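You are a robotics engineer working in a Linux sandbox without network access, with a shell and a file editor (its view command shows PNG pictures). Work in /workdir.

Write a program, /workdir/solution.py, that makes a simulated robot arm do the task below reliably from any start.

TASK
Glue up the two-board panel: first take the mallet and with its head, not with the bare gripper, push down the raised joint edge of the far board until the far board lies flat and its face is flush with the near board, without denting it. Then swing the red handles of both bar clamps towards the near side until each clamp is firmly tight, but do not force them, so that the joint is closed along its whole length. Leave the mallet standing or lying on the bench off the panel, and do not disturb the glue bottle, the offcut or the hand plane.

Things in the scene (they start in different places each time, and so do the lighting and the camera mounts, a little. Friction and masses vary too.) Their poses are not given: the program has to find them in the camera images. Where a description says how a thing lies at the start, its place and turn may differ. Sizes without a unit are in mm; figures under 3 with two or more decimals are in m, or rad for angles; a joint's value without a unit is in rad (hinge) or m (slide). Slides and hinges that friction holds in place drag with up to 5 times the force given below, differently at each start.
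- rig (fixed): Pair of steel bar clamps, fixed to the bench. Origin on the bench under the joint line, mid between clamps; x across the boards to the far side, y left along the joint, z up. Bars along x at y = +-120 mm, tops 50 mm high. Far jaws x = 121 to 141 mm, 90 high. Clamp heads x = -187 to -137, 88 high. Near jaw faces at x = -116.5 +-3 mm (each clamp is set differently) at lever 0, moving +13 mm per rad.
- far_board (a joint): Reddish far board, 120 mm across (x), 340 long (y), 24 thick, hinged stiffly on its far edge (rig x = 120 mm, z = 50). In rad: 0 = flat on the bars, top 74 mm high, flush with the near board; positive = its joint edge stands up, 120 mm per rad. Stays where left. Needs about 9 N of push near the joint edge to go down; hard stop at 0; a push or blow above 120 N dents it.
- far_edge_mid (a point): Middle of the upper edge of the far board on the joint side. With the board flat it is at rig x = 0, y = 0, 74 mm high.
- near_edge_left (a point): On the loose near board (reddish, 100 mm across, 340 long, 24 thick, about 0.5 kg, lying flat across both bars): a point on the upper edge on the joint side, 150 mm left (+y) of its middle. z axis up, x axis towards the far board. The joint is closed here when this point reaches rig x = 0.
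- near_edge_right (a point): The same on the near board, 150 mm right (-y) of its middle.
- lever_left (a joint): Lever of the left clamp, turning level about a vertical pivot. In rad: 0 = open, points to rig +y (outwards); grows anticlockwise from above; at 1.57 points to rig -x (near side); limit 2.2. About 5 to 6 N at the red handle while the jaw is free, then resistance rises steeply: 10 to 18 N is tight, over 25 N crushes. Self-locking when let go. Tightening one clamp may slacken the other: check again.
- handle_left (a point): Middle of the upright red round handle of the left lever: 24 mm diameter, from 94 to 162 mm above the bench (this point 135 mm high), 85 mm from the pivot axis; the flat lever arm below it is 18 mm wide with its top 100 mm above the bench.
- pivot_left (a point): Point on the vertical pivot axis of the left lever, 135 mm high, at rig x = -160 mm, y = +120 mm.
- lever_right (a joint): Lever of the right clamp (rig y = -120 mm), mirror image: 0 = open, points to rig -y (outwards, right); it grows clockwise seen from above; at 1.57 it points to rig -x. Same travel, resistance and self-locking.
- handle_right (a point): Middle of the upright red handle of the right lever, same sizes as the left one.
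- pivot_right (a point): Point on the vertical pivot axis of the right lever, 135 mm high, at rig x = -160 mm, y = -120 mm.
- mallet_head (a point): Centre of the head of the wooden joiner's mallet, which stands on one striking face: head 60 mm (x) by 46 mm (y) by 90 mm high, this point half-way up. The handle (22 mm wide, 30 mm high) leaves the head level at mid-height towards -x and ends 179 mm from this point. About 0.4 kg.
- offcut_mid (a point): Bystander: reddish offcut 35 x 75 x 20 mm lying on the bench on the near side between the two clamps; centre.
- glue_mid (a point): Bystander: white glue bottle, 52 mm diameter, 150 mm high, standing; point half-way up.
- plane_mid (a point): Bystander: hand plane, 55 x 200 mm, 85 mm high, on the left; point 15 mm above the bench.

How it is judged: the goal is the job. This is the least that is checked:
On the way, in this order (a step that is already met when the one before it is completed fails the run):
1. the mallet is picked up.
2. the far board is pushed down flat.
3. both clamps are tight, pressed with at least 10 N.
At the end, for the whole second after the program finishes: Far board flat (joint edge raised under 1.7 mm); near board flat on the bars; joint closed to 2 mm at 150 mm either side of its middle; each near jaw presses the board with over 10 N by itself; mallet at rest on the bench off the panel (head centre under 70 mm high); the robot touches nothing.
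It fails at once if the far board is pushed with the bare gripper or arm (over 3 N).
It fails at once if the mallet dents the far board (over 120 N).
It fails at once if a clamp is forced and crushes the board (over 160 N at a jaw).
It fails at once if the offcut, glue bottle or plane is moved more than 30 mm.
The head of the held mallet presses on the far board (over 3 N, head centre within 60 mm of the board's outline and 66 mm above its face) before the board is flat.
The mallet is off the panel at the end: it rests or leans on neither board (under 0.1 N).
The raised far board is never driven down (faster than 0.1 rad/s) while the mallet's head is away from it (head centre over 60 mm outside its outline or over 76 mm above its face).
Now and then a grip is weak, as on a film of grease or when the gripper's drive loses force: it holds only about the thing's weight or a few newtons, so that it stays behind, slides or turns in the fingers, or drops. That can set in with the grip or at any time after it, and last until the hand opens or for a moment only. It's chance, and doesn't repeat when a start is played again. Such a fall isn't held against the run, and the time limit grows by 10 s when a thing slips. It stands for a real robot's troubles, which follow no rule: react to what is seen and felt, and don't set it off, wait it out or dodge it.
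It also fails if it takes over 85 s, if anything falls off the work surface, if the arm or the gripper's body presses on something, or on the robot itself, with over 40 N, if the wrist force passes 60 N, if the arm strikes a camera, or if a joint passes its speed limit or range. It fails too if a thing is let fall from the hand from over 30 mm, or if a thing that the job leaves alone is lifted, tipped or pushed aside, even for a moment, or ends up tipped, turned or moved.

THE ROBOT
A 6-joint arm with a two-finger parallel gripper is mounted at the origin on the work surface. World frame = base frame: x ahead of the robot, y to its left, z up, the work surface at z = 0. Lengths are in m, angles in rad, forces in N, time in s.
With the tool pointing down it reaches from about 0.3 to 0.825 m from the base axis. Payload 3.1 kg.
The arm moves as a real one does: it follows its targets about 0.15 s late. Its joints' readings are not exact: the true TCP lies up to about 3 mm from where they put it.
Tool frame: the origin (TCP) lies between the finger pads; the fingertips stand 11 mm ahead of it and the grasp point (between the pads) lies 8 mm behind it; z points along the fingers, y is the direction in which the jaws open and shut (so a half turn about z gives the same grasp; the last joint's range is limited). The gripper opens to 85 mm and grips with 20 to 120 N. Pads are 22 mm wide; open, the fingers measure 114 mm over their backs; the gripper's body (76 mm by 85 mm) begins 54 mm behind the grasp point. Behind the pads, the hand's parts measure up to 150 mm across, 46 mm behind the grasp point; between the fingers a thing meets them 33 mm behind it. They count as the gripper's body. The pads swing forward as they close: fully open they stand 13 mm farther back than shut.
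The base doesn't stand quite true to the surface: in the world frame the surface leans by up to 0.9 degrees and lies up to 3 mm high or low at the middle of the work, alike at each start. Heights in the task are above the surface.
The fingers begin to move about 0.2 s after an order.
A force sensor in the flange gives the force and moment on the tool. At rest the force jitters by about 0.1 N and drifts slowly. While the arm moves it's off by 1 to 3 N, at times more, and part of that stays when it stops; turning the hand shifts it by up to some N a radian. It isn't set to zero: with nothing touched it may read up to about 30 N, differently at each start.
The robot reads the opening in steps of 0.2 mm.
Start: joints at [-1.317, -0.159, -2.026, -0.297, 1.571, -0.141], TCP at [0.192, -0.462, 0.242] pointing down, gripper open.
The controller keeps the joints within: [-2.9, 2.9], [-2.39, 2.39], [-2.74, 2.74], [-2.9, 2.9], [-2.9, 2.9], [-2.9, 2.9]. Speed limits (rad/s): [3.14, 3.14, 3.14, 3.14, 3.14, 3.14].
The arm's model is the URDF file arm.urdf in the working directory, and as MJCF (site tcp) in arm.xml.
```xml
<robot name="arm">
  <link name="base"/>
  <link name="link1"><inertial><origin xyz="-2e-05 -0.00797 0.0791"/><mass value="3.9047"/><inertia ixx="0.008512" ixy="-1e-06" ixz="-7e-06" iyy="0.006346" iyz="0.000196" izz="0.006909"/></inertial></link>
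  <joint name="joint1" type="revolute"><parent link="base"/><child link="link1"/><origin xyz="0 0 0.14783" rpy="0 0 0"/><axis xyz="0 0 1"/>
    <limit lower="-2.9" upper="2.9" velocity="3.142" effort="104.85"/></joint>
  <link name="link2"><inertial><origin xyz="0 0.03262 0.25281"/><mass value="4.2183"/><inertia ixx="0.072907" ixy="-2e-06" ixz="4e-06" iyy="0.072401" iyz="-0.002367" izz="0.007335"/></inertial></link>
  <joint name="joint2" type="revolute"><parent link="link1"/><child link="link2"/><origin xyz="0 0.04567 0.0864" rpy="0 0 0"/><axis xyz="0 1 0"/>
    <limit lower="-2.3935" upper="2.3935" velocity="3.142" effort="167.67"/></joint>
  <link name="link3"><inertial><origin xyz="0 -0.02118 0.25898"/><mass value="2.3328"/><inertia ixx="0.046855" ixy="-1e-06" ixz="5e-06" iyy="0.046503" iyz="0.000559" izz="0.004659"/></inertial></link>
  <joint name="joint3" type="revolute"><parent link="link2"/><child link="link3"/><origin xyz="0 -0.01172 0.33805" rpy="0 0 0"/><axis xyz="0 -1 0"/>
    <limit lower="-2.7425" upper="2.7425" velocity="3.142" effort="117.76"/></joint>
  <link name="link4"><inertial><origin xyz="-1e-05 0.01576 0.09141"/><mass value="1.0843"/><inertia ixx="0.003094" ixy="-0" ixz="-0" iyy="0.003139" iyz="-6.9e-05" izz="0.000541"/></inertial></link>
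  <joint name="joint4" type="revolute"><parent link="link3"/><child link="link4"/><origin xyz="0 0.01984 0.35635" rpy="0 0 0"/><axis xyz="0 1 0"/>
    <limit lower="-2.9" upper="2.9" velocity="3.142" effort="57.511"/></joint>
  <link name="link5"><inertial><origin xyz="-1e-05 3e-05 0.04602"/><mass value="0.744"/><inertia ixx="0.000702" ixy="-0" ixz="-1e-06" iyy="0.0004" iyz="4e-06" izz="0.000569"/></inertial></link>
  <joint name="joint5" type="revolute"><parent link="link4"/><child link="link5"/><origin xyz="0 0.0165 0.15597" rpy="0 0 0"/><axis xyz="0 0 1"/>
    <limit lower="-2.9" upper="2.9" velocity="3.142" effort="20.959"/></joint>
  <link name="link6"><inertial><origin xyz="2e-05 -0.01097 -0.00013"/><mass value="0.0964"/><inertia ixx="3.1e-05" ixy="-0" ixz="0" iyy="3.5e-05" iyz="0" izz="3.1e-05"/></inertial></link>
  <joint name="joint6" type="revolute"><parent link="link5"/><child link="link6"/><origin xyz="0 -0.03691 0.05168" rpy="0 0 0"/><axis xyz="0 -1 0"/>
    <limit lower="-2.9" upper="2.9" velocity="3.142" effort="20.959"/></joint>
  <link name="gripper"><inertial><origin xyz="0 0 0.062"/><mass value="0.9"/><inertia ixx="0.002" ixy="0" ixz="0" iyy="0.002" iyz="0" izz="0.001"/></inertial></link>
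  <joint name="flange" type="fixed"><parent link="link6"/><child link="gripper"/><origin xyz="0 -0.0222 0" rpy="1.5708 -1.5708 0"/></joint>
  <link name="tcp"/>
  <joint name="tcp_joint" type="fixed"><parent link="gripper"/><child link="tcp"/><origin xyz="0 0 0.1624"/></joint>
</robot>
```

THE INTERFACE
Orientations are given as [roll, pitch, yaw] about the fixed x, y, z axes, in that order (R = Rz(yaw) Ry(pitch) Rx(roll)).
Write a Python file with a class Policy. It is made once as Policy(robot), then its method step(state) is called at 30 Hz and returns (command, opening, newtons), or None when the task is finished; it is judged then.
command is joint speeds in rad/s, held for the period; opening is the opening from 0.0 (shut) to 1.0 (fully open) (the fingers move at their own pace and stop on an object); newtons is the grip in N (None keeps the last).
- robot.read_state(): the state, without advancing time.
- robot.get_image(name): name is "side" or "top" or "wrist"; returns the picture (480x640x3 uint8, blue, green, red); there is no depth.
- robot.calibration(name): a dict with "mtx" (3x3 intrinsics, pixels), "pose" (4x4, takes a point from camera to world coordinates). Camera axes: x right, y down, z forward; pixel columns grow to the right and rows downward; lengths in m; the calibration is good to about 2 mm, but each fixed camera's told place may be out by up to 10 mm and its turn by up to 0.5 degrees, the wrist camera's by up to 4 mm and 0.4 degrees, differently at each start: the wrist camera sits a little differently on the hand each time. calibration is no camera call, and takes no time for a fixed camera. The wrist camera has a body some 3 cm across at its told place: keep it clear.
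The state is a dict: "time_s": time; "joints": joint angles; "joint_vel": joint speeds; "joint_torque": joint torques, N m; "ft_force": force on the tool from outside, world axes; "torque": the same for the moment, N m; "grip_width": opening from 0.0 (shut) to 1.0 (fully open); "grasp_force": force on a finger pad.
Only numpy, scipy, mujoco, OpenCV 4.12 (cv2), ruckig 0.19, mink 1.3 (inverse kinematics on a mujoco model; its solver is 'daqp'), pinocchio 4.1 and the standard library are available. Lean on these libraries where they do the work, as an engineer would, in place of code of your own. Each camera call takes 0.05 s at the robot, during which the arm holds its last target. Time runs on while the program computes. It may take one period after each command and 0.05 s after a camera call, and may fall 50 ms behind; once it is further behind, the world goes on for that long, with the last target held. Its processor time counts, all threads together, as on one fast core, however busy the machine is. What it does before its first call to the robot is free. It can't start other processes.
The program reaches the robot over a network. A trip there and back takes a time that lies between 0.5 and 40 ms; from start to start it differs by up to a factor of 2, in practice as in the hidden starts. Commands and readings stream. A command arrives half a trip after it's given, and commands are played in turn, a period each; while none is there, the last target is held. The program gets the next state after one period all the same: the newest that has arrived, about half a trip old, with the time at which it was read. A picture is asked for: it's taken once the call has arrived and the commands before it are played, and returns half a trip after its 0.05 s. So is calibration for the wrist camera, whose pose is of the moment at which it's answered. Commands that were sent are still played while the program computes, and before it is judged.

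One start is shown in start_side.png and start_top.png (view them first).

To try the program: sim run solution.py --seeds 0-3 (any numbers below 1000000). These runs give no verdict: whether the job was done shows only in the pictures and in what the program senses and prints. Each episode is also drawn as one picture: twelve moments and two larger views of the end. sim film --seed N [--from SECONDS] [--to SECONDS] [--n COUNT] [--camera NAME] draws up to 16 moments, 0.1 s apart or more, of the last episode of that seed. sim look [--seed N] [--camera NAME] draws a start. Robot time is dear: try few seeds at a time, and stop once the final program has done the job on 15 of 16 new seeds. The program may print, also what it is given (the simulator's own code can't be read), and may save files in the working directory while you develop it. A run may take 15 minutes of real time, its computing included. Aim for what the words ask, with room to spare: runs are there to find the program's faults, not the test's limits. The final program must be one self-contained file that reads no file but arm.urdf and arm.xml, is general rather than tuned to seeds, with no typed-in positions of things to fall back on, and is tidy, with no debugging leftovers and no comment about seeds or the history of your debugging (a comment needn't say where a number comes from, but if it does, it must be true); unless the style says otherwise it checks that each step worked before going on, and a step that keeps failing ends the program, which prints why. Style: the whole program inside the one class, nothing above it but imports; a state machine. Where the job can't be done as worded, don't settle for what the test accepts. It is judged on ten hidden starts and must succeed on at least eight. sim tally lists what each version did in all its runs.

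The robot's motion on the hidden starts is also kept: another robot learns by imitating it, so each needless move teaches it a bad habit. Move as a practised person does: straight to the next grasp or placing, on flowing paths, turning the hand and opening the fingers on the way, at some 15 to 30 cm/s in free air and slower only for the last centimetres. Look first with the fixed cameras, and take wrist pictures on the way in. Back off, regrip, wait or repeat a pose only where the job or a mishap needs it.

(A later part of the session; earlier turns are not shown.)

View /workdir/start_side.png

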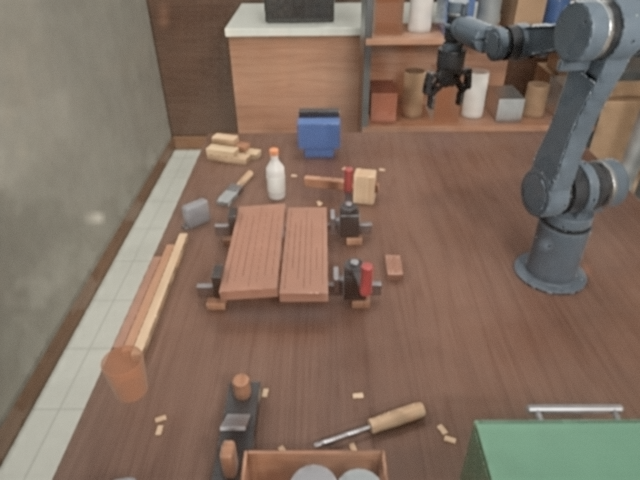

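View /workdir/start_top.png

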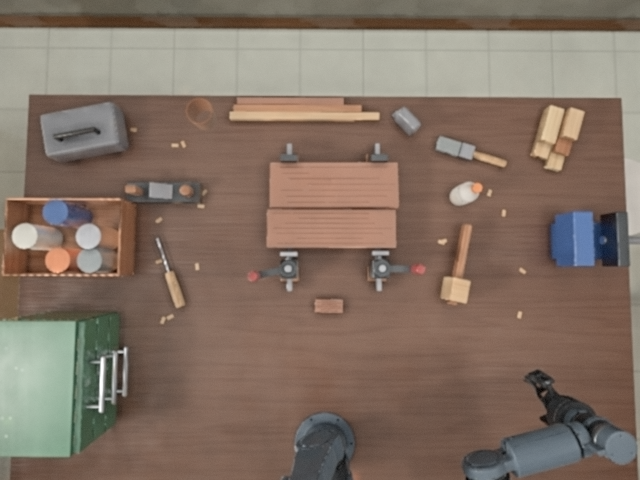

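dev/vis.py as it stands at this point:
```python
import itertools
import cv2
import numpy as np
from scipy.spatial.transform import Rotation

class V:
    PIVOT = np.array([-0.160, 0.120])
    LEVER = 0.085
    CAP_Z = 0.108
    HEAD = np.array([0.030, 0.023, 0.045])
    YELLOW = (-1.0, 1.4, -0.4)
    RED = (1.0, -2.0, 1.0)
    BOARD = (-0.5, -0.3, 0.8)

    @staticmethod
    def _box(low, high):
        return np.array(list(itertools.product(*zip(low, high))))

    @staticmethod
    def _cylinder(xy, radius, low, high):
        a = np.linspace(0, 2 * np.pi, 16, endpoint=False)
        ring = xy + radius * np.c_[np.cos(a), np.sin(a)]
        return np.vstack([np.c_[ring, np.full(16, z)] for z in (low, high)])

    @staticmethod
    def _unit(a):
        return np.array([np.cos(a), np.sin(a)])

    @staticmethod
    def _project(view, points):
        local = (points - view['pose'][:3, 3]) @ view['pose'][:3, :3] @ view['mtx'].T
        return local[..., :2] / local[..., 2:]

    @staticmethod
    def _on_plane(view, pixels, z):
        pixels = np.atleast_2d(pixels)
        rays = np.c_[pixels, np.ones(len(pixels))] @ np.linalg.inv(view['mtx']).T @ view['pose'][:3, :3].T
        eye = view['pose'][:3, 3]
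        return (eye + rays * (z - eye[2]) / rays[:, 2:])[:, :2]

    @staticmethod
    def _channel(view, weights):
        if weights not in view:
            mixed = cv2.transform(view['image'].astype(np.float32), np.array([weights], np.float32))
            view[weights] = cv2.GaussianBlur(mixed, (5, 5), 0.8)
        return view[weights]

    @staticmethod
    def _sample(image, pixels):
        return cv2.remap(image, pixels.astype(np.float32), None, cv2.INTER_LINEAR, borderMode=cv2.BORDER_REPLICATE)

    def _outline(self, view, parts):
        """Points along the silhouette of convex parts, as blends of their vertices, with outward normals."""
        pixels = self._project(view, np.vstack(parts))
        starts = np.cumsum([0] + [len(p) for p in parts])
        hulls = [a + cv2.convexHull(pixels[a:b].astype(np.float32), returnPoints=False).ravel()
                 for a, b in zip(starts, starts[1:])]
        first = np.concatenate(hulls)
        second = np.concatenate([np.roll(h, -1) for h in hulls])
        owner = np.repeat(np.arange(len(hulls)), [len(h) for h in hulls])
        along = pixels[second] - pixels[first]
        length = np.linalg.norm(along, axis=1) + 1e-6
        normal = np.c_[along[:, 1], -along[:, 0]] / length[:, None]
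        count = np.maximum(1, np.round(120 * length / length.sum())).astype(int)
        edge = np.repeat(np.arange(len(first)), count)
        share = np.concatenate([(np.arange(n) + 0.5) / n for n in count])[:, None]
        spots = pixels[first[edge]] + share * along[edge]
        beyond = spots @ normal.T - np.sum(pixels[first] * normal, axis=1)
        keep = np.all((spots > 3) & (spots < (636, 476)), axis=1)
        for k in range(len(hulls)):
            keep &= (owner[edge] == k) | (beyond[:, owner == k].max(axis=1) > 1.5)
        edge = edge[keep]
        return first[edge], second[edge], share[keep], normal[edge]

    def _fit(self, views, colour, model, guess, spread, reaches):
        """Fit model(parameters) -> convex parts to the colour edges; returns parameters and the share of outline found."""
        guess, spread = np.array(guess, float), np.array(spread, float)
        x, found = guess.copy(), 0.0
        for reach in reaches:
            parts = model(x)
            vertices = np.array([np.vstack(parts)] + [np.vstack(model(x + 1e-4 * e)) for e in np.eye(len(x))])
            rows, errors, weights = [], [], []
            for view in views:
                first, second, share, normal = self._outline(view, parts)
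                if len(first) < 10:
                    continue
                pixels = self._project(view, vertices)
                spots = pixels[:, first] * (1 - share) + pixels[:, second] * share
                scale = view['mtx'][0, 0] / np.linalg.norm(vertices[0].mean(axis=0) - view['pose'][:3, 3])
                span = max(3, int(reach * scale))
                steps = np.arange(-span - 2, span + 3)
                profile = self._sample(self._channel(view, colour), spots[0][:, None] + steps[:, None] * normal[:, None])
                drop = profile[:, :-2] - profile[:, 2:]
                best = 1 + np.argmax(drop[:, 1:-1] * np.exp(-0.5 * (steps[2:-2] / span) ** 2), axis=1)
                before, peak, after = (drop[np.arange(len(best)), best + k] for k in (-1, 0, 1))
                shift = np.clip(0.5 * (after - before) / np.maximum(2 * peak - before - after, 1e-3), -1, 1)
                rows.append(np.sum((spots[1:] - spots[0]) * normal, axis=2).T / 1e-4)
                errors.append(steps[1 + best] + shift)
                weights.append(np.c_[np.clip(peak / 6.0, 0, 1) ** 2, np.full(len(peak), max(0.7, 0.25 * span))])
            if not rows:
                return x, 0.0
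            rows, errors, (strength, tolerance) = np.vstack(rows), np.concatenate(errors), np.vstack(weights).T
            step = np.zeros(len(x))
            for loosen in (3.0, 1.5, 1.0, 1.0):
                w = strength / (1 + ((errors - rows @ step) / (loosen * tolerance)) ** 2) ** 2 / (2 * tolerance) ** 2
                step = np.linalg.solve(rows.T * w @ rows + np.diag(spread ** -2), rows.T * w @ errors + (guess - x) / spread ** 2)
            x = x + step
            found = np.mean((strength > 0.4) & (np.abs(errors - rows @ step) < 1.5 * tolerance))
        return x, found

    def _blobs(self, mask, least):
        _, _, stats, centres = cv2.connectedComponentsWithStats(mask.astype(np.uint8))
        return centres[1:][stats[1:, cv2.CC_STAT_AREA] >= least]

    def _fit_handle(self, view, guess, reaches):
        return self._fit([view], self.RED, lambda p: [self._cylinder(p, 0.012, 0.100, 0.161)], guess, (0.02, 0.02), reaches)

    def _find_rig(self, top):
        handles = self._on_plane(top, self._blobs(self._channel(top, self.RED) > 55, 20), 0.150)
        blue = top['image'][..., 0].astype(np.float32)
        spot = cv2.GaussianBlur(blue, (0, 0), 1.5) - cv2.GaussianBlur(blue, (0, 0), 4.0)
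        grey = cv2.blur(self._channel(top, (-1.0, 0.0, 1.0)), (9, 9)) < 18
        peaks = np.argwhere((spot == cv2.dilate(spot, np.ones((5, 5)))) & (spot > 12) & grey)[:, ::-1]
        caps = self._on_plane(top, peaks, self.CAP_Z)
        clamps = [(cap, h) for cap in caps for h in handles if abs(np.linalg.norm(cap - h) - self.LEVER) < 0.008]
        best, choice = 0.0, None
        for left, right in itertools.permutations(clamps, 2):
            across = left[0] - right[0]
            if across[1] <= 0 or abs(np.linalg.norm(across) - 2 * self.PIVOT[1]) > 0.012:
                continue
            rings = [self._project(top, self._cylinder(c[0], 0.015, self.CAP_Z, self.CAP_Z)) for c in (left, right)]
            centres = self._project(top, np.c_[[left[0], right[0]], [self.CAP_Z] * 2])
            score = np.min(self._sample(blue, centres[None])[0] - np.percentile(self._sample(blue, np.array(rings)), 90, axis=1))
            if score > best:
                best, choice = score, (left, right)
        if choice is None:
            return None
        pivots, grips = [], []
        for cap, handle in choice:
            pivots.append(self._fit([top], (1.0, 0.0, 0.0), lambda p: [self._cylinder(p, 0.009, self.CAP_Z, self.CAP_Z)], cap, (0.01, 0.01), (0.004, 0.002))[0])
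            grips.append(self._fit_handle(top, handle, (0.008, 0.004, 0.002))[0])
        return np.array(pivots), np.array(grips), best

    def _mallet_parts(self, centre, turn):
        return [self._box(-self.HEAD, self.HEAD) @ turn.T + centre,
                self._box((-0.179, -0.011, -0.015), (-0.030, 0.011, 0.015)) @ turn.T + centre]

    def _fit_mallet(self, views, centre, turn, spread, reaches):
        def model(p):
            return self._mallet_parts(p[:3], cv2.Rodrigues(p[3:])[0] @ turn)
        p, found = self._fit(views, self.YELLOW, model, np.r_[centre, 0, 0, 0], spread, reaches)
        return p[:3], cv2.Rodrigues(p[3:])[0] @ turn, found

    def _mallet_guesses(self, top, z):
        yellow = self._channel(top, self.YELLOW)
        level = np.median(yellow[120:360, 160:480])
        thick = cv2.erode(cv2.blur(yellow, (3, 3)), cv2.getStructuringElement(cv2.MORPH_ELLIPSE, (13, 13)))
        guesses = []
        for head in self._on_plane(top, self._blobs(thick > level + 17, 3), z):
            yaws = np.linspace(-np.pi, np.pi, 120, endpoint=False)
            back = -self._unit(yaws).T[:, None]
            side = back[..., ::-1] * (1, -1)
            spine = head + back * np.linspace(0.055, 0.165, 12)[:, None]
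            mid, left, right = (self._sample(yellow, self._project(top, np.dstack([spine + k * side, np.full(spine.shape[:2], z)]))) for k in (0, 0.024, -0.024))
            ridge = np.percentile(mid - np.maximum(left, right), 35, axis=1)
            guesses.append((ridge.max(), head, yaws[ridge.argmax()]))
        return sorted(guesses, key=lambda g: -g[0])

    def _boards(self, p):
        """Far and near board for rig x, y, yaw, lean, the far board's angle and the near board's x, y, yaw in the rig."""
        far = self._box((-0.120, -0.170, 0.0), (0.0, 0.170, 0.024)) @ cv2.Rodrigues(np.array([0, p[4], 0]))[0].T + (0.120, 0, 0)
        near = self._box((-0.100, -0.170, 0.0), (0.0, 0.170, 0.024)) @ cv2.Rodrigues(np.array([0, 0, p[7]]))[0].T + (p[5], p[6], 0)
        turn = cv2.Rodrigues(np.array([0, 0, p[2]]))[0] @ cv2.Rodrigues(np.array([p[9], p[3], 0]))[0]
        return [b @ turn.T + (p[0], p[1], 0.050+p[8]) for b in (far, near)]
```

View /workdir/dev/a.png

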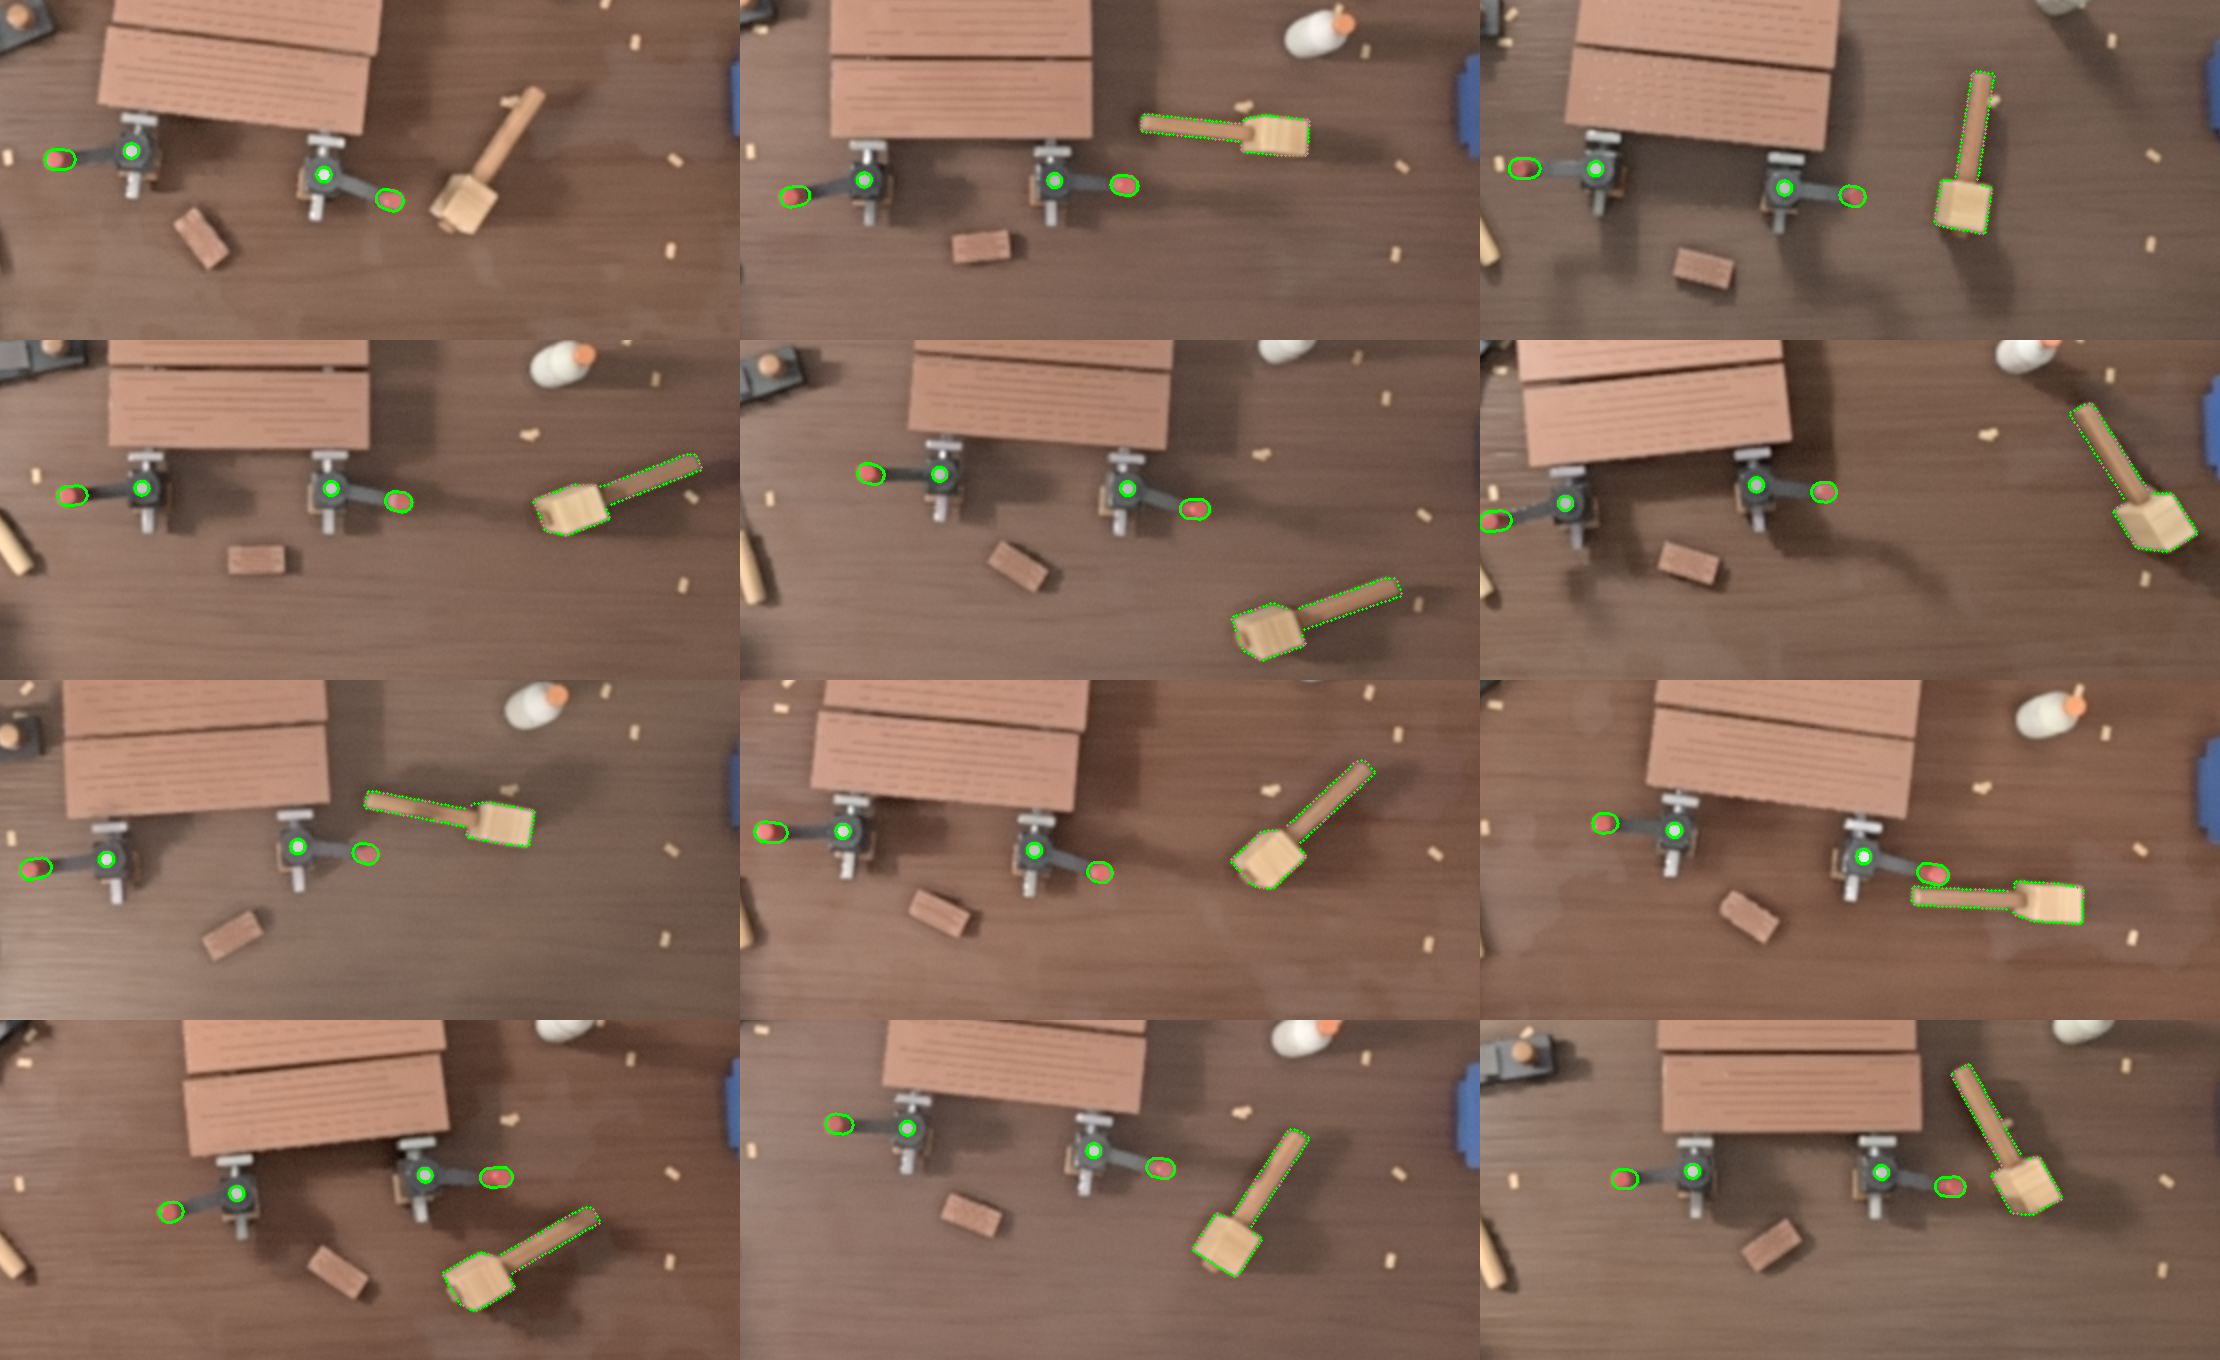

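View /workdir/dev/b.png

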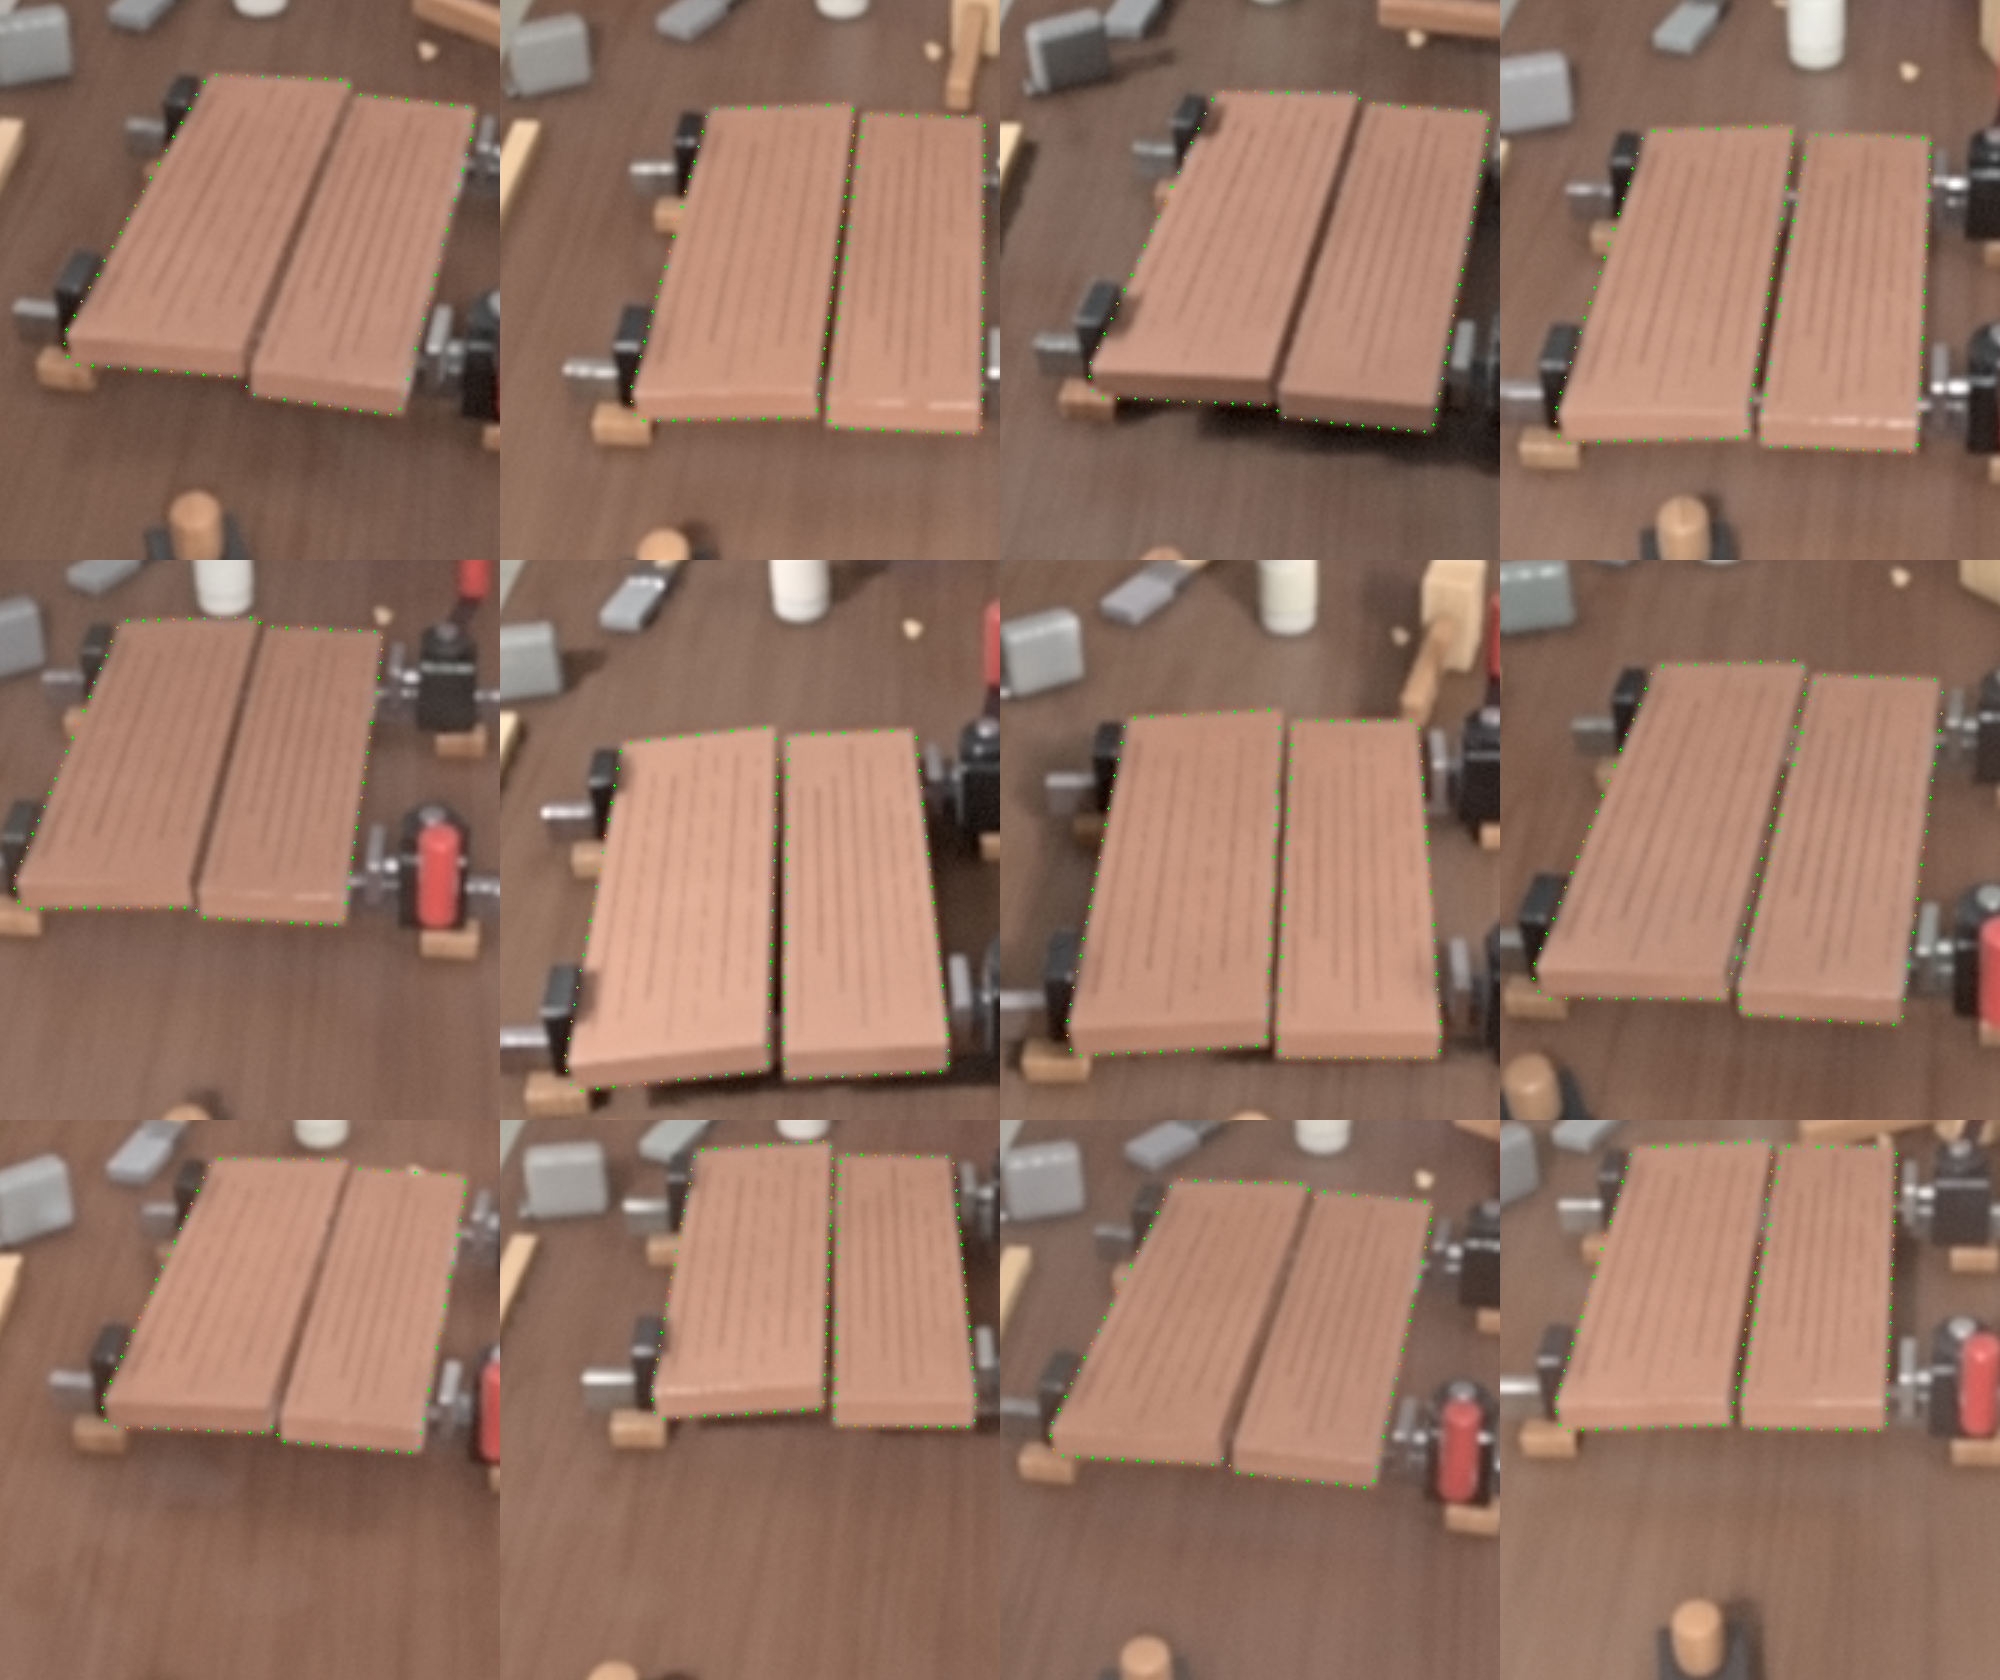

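```bash
cd /workdir; cat > dev/m2.py <<'E'
import pickle,cv2,numpy as np,sys,time
sys.path.insert(0,'dev')
from vis import *
np.set_printoptions(precision=4,suppress=True,linewidth=190)
D=[pickle.load(open(f'dev/p{k}.pkl','rb')) for k in range(12)]
v=V()
V.YELLOW=(-1.0,1.15,0.0)
for k,d in enumerate(D):
    top,side,wr=[dict(image=d[n],**d[n+'_c']) for n in('top','side','wrist')]
    piv,gr,sc=v._find_rig(top)
    ac=piv[0]-piv[1];yaw=np.arctan2(-ac[0],ac[1]);org=piv.mean(0)+.16*v._unit(yaw)
    g=v._mallet_guesses(top,.05)
    c,R,f=v._fit_mallet([top],np.r_[g[0][1],.045],Rotation.from_euler('z',g[0][2]).as_matrix(),(.02,.02,1e-4,1e-4,1e-4,.2),(.012,.008,.004))
    col=lambda p:top['image'][tuple(np.round(v._project(top,np.array(p))[::-1]).astype(int))]
    cw,Rw,fw=v._fit_mallet([wr],c,R,(.02,.02,.003,1e-4,1e-4,.05),(.02,.01,.004,.002))
    print(k,[int(x[0]) for x in g],round(f,2),round(fw,2),cw-c,'head',col(c+[0,0,.045]),'handle',col(c+R@[-.1,0,.015]),'bench',col(c+R@[-.1,.06,-.045]),'board',col([*(org+[.05,0]),.08]))
    cap=cv2.transform(top['image'].astype(np.float32),np.array([[-1,0,1]],np.float32))
    white=cv2.erode(top['image'].min(2),np.ones((9,9)))
    pts=v._on_plane(top,v._blobs(cap>115,15),.16)
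    print('    orange',[p.round(3) for p in pts if p[1]<0],'org',org)
E
python3 dev/m2.py
```

```text
0 [31, 16, 1, 0, 0] 0.82 0.64 [-0.0064  0.0084  0.0004] head [144 183 222] handle [122 159 208] bench [55 70 96] board [125 149 198]
    orange [array([ 0.721, -0.404])] org [0.632  0.0367]
1 [28, 22, 1, 0, 0] 1.0 0.0 [0. 0. 0.] head [149 191 227] handle [109 146 192] bench [ 84  99 128] board [124 146 194]
    orange [array([ 0.653, -0.407])] org [0.6109 0.0706]
2 [26, 23, 2, 0, 0, 0, 0, 0] 0.77 0.61 [ 0.0071 -0.0046 -0.0001] head [141 186 219] handle [107 138 185] bench [ 71  82 101] board [136 158 201]
    orange [array([ 0.684, -0.401])] org [0.6028 0.0815]
3 [22, 18, 3, 1, 0, 0, 0] 0.42 0.0 [0. 0. 0.] head [109 142 183] handle [134 172 208] bench [113 132 167] board [121 144 191]
    orange [array([ 0.641, -0.357])] org [0.6267 0.0713]
4 [22, 16, 1, 0, 0, 0, 0, 0, 0, 0, 0, 0, 0, 0, 0] 0.95 0.45 [ 0.0049 -0.0041 -0.001 ] head [119 158 195] handle [ 92 122 164] bench [57 67 88] board [112 134 179]
    orange [] org [ 0.6545 -0.0166]
5 [27, 18, 2, 0, 0, 0] 0.73 0.95 [ 0.0036 -0.0017 -0.0003] head [154 194 221] handle [108 140 179] bench [67 78 99] board [146 169 215]
    orange [array([ 0.653, -0.36 ])] org [0.6303 0.1331]
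6 [23, 17, 5, 2, 2, 1, 0, 0] 0.93 0.0 [0.0009 0.0129 0.0002] head [146 184 218] handle [ 83 110 146] bench [ 72  85 106] board [121 144 190]
    orange [array([ 0.656, -0.346])] org [0.617  0.0968]
7 [24, 23, 21, 1, 0, 0] 0.77 0.86 [-0.0015  0.0109  0.0002] head [154 196 234] handle [111 140 183] bench [52 66 96] board [129 150 198]
    orange [array([ 0.724, -0.378])] org [0.6243 0.1025]
8 [24, 21, 4, 3, 1, 0, 0] 1.0 0.58 [ 0.0029  0.0136 -0.0035] head [168 209 245] handle [117 149 192] bench [ 62  79 113] board [129 153 200]
    orange [array([ 0.643, -0.401])] org [ 0.6248 -0.0496]
9 [28, 16, 1, 1, 0, 0] 0.92 0.54 [-0.0122  0.0009 -0.0031] head [130 169 210] handle [100 134 179] bench [39 51 75] board [126 150 201]
    orange [array([ 0.688, -0.387])] org [ 0.6338 -0.0506]
10 [31, 20, 0, 0, 0] 0.96 0.57 [ 0.0006  0.0044 -0.0009] head [136 178 219] handle [114 146 194] bench [65 74 94] board [123 145 193]
    orange [array([ 0.649, -0.386])] org [ 0.6584 -0.0025]
11 [33, 18, 1, 1, 0, 0] 0.98 0.92 [ 0.0037  0.0088 -0.0003] head [156 198 235] handle [109 146 189] bench [56 67 85] board [117 141 188]
    orange [array([ 0.676, -0.422])] org [ 0.6329 -0.0233]
```

```bash
cd /workdir; cat > dev/explore_body.py <<'E'
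class Policy(V):
    DT=1/30
    WOOD=(-1.0,1.15,0.0)
    def __init__(s,robot):
        s.robot=robot
        s.model=mujoco.MjModel.from_xml_path('arm.xml');s.data=mujoco.MjData(s.model)
        s.arm=mink.Configuration(s.model);s.task=mink.FrameTask('tcp','site',1.0,1.0)
        s.queue=np.zeros((0,6));s.opening=1.0;s.log=[];s.pics=[];s.tag='';s.gen=s.run();s.pose=None;s.n=100
    def fk(s,q):
        s.data.qpos[:]=q;mujoco.mj_kinematics(s.model,s.data)
        T=np.eye(4);T[:3,:3]=s.data.site_xmat[0].reshape(3,3);T[:3,3]=s.data.site_xpos[0];return T
    def step(s,st):
        s.st=st;s.T=s.fk(st['joints'])
        if s.pose is None:
            s.arm.update(st['joints']);R=s.T[:3,:3];yaw=np.arctan2(R[1,0],R[0,0])
            t=Rotation.from_matrix(R@Rotation.from_euler('xyz',[np.pi,0,yaw]).as_matrix().T).as_rotvec()
            s.pose=np.r_[s.T[:3,3],yaw,t[:2]]
        s.log.append(dict(st,T=s.T,pose=s.pose.copy(),tag=s.tag,q=s.arm.q.copy()))
        try: next(s.gen)
        except StopIteration:
            k=0
            while os.path.exists(f'dev/e{k}.pkl'):k+=1
            pickle.dump((s.log,s.pics),open(f'dev/e{k}.pkl','wb'));print(k);return None
        if len(s.queue): s.pose=s.pose+s.queue[0];s.queue=s.queue[1:]
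        R=cv2.Rodrigues(np.r_[s.pose[4:],0])[0]@Rotation.from_euler('xyz',[np.pi,0,s.pose[3]]).as_matrix()
        s.task.set_target(mink.SE3.from_rotation_and_translation(mink.SO3.from_matrix(R),s.pose[:3]))
        q=s.arm.q.copy()
        for _ in range(2): s.arm.integrate_inplace(mink.solve_ik(s.arm,[s.task],s.DT,'daqp',1e-6),s.DT)
        return (s.arm.q-q)/s.DT,s.opening,s.n
    def prof(s,L,v):
        i=ruckig.InputParameter(1);i.target_position=[max(L,1e-4)];i.max_velocity=[v];i.max_acceleration=[.9];i.max_jerk=[5.]
        t=ruckig.Trajectory(1);ruckig.Ruckig(1).calculate(i,t)
        return np.array([t.at_time(x)[0][0] for x in np.linspace(0,t.duration,int(t.duration/s.DT)+2)])/max(L,1e-4)
    def go(s,p,v=.25):
        p=np.r_[p,np.zeros(6-len(p))];d=p-s.pose
        s.queue=np.diff(s.prof(max(np.linalg.norm(d[:3]),abs(d[3])*.18),v))[:,None]*d
    def wait(s,n=0,pics=0):
        k=0
        while len(s.queue):
            k+=1
            if pics and k%pics==0: s.pic('wrist')
            yield
        for _ in range(n): yield
    def pic(s,n):
        a=s.robot.read_state();im=s.robot.get_image(n);b=s.robot.read_state()
        v=dict(image=im,**s.cal[n])
        if n=='wrist': v['pose']=s.fk(b['joints'])@s.X
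        s.pics.append(dict(v,a=a,b=b,tag=s.tag,name=n));return v
    def run(s):
        s.cal={n:s.robot.calibration(n) for n in('top','side','wrist')};s.X=np.linalg.inv(s.T)@s.cal['wrist']['pose']
        top=s.pic('top');s.pic('side')
        piv,gr,sc=s._find_rig(top);ac=piv[0]-piv[1];yaw=np.arctan2(-ac[0],ac[1]);org=piv.mean(0)+.16*s._unit(yaw)
        g=s._mallet_guesses(top,.05);s.YELLOW=s.WOOD
        c,R,f=s._fit_mallet([top],np.r_[g[0][1],.045],Rotation.from_euler('z',g[0][2]).as_matrix(),(.02,.02,1e-4,1e-4,1e-4,.2),(.012,.008,.004))
        my=np.arctan2(-R[1,0],-R[0,0])
        s.tag='reach';s.go([*c[:2],.2,my]);yield from s.wait(10,6)
        w=s.pic('wrist');c2,R,f=s._fit_mallet([w],c,R,(.02,.02,.005,1e-4,1e-4,.05),(.02,.01,.004,.002));print(c,c2,f)
        off=(c2-c)[:2];my=np.arctan2(-R[1,0],-R[0,0]);gp=c2[:2]+.008*s._unit(my)
        s.tag='down';s.go([*gp,.072,my],.15);yield from s.wait(4,5)
        s.tag='grip';s.opening=0;yield from s.wait(30);s.pic('wrist')
        s.tag='lift';s.go([*gp,.26,my]);yield from s.wait(5);s.pic('wrist')
        pp=org+off+.010*s._unit(yaw)-.05*s._unit(yaw+np.pi/2)+.008*s._unit(my)
        s.tag='carry';s.go([*pp,.26,my]);yield from s.wait();s.go([*pp,.072+.074+.025,my]);yield from s.wait(8);s.pic('wrist')
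        s.tag='press';f0=s.st['ft_force'].copy()
        while s.st['ft_force'][2]-f0[2]<42 and s.pose[2]>.128:
            F=s.st['ft_force'][2]-f0[2]
            v=.008 if F<25 else .004
            s.pose[2]-=v*s.DT
            if F>3: s.pose[:2]-=.22*v*s.DT*s._unit(yaw)
            yield
        s.tag='hold';yield from s.wait(10);s.pic('side');s.pic('wrist')
        s.tag='back';s.go([*pp,.26,my]);yield from s.wait();s.pic('side');s.go([*gp,.26,my]);yield from s.wait();s.go([*gp,.085,my]);yield from s.wait(5)
        s.tag='set';f0=s.st['ft_force'].copy()
        while s.st['ft_force'][2]-f0[2]<6 and s.pose[2]>.06: s.pose[2]-=.015*s.DT;yield
        s.opening=.8;yield from s.wait(20)
        s.go([*gp,.21,my]);yield from s.wait()
        for i,sg in((1,-1),(0,1),(1,-1)):
            s.tag=f'to{i}';P=piv[i]+off;H=gr[i]+off;a=np.arctan2(*(H-P)[::-1])
            if sg*a<0:a+=sg*2*np.pi
            def at(a,z,gap=0): return np.r_[P+.085*s._unit(a)+(.034-.012-gap)*s._unit(a+sg*np.pi/2),z,a-sg*np.pi,0,0]
            s.go(at(a,.22,.01));yield from s.wait(8)
            w=s.pic('wrist');H2,f=s._fit_handle(w,H,(.015,.006,.003,.002))
            cp,f2=s._fit([w],(1.0,0.0,0.0),lambda p:[s._cylinder(p,.009,.108,.108)],P+H2-H,(.01,.01),(.006,.003,.002))
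            print(i,H2-H,f,cp-P,f2,np.linalg.norm(cp-H2));P=P+H2-H
            s.go(at(a,.143,.01),.12);yield from s.wait(5);s.pic('wrist')
            s.tag=f'lever{i}';f0=s.st['ft_force'].copy();a-=sg*.01/.085;s.go(at(a,.143),.05);yield from s.wait()
            hist=[]
            while 1:
                ang=sg*(a-yaw)-np.pi/2
                F=-(s.st['ft_force']-f0)[:2]@s._unit(a+sg*np.pi/2)
                if F>(np.median(hist)+12 if len(hist)>30 else 18) or ang>2: break
                if ang<.95: hist.append(F)
                a+=sg*(.5 if ang<.9 else .12)*s.DT;s.pose=at(a,.143);yield
            print('stop',ang,F,np.median(hist) if hist else 0)
            s.tag=f'hold{i}';yield from s.wait(10);s.pic('wrist')
            s.tag='off';s.go(at(a,.143,.012));yield from s.wait(5);s.go(at(a,.21,.012));yield from s.wait(5);s.pic('top')
            gr[i]=piv[i]+.085*s._unit(a-sg*.03)
        s.pic('side')
E
sed -i 's/thick > level + 17/thick > level + 10/; s/(self._sample(yellow, self._project/(self._sample(self._channel(top,(-1.0,1.15,0.0)), self._project/' dev/vis.py
(echo "import mujoco,mink,ruckig,pickle,os"; cat dev/vis.py dev/explore_body.py) > dev/explore.py; sim run dev/explore.py --seeds 2-2
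```

```text
seed 2: ran (58.68 s, 0.12 s of it while the program computed)
  peaks (forces smoothed over 0.04 s; joint_speed as a share of its limit): {'wrist_N': 39.65, 'joint_speed': 0.51}
  printed:
    [ 0.51518038 -0.35538502  0.0449997 ] [ 0.5039025  -0.3582226   0.04123131] 0.7560975609756098
    1 [0.00067982 0.00011565] 0.603448275862069 [ 0.0002437  -0.00168615] 1.0 0.08301923331106863
    stop 1.7403231565858799 19.28351814772595 6.668819591492111
    0 [0.00071233 0.00180596] 0.49137931034482757 [-0.00105499  0.00205468] 1.0 0.0827839390948412
    stop 1.3550076412523224 19.249693056389017 7.128386288197035
    1 [-0.00183857 -0.0138383 ] 0.5798319327731093 [-0.0026719  -0.01058903] 0.30578512396694213 0.08381374843331788
    stop 1.8366760977623504 18.24291078495866 0
    0
seed 2 drawn, picture: /workdir/pics/film_13_2.png
1 run
```

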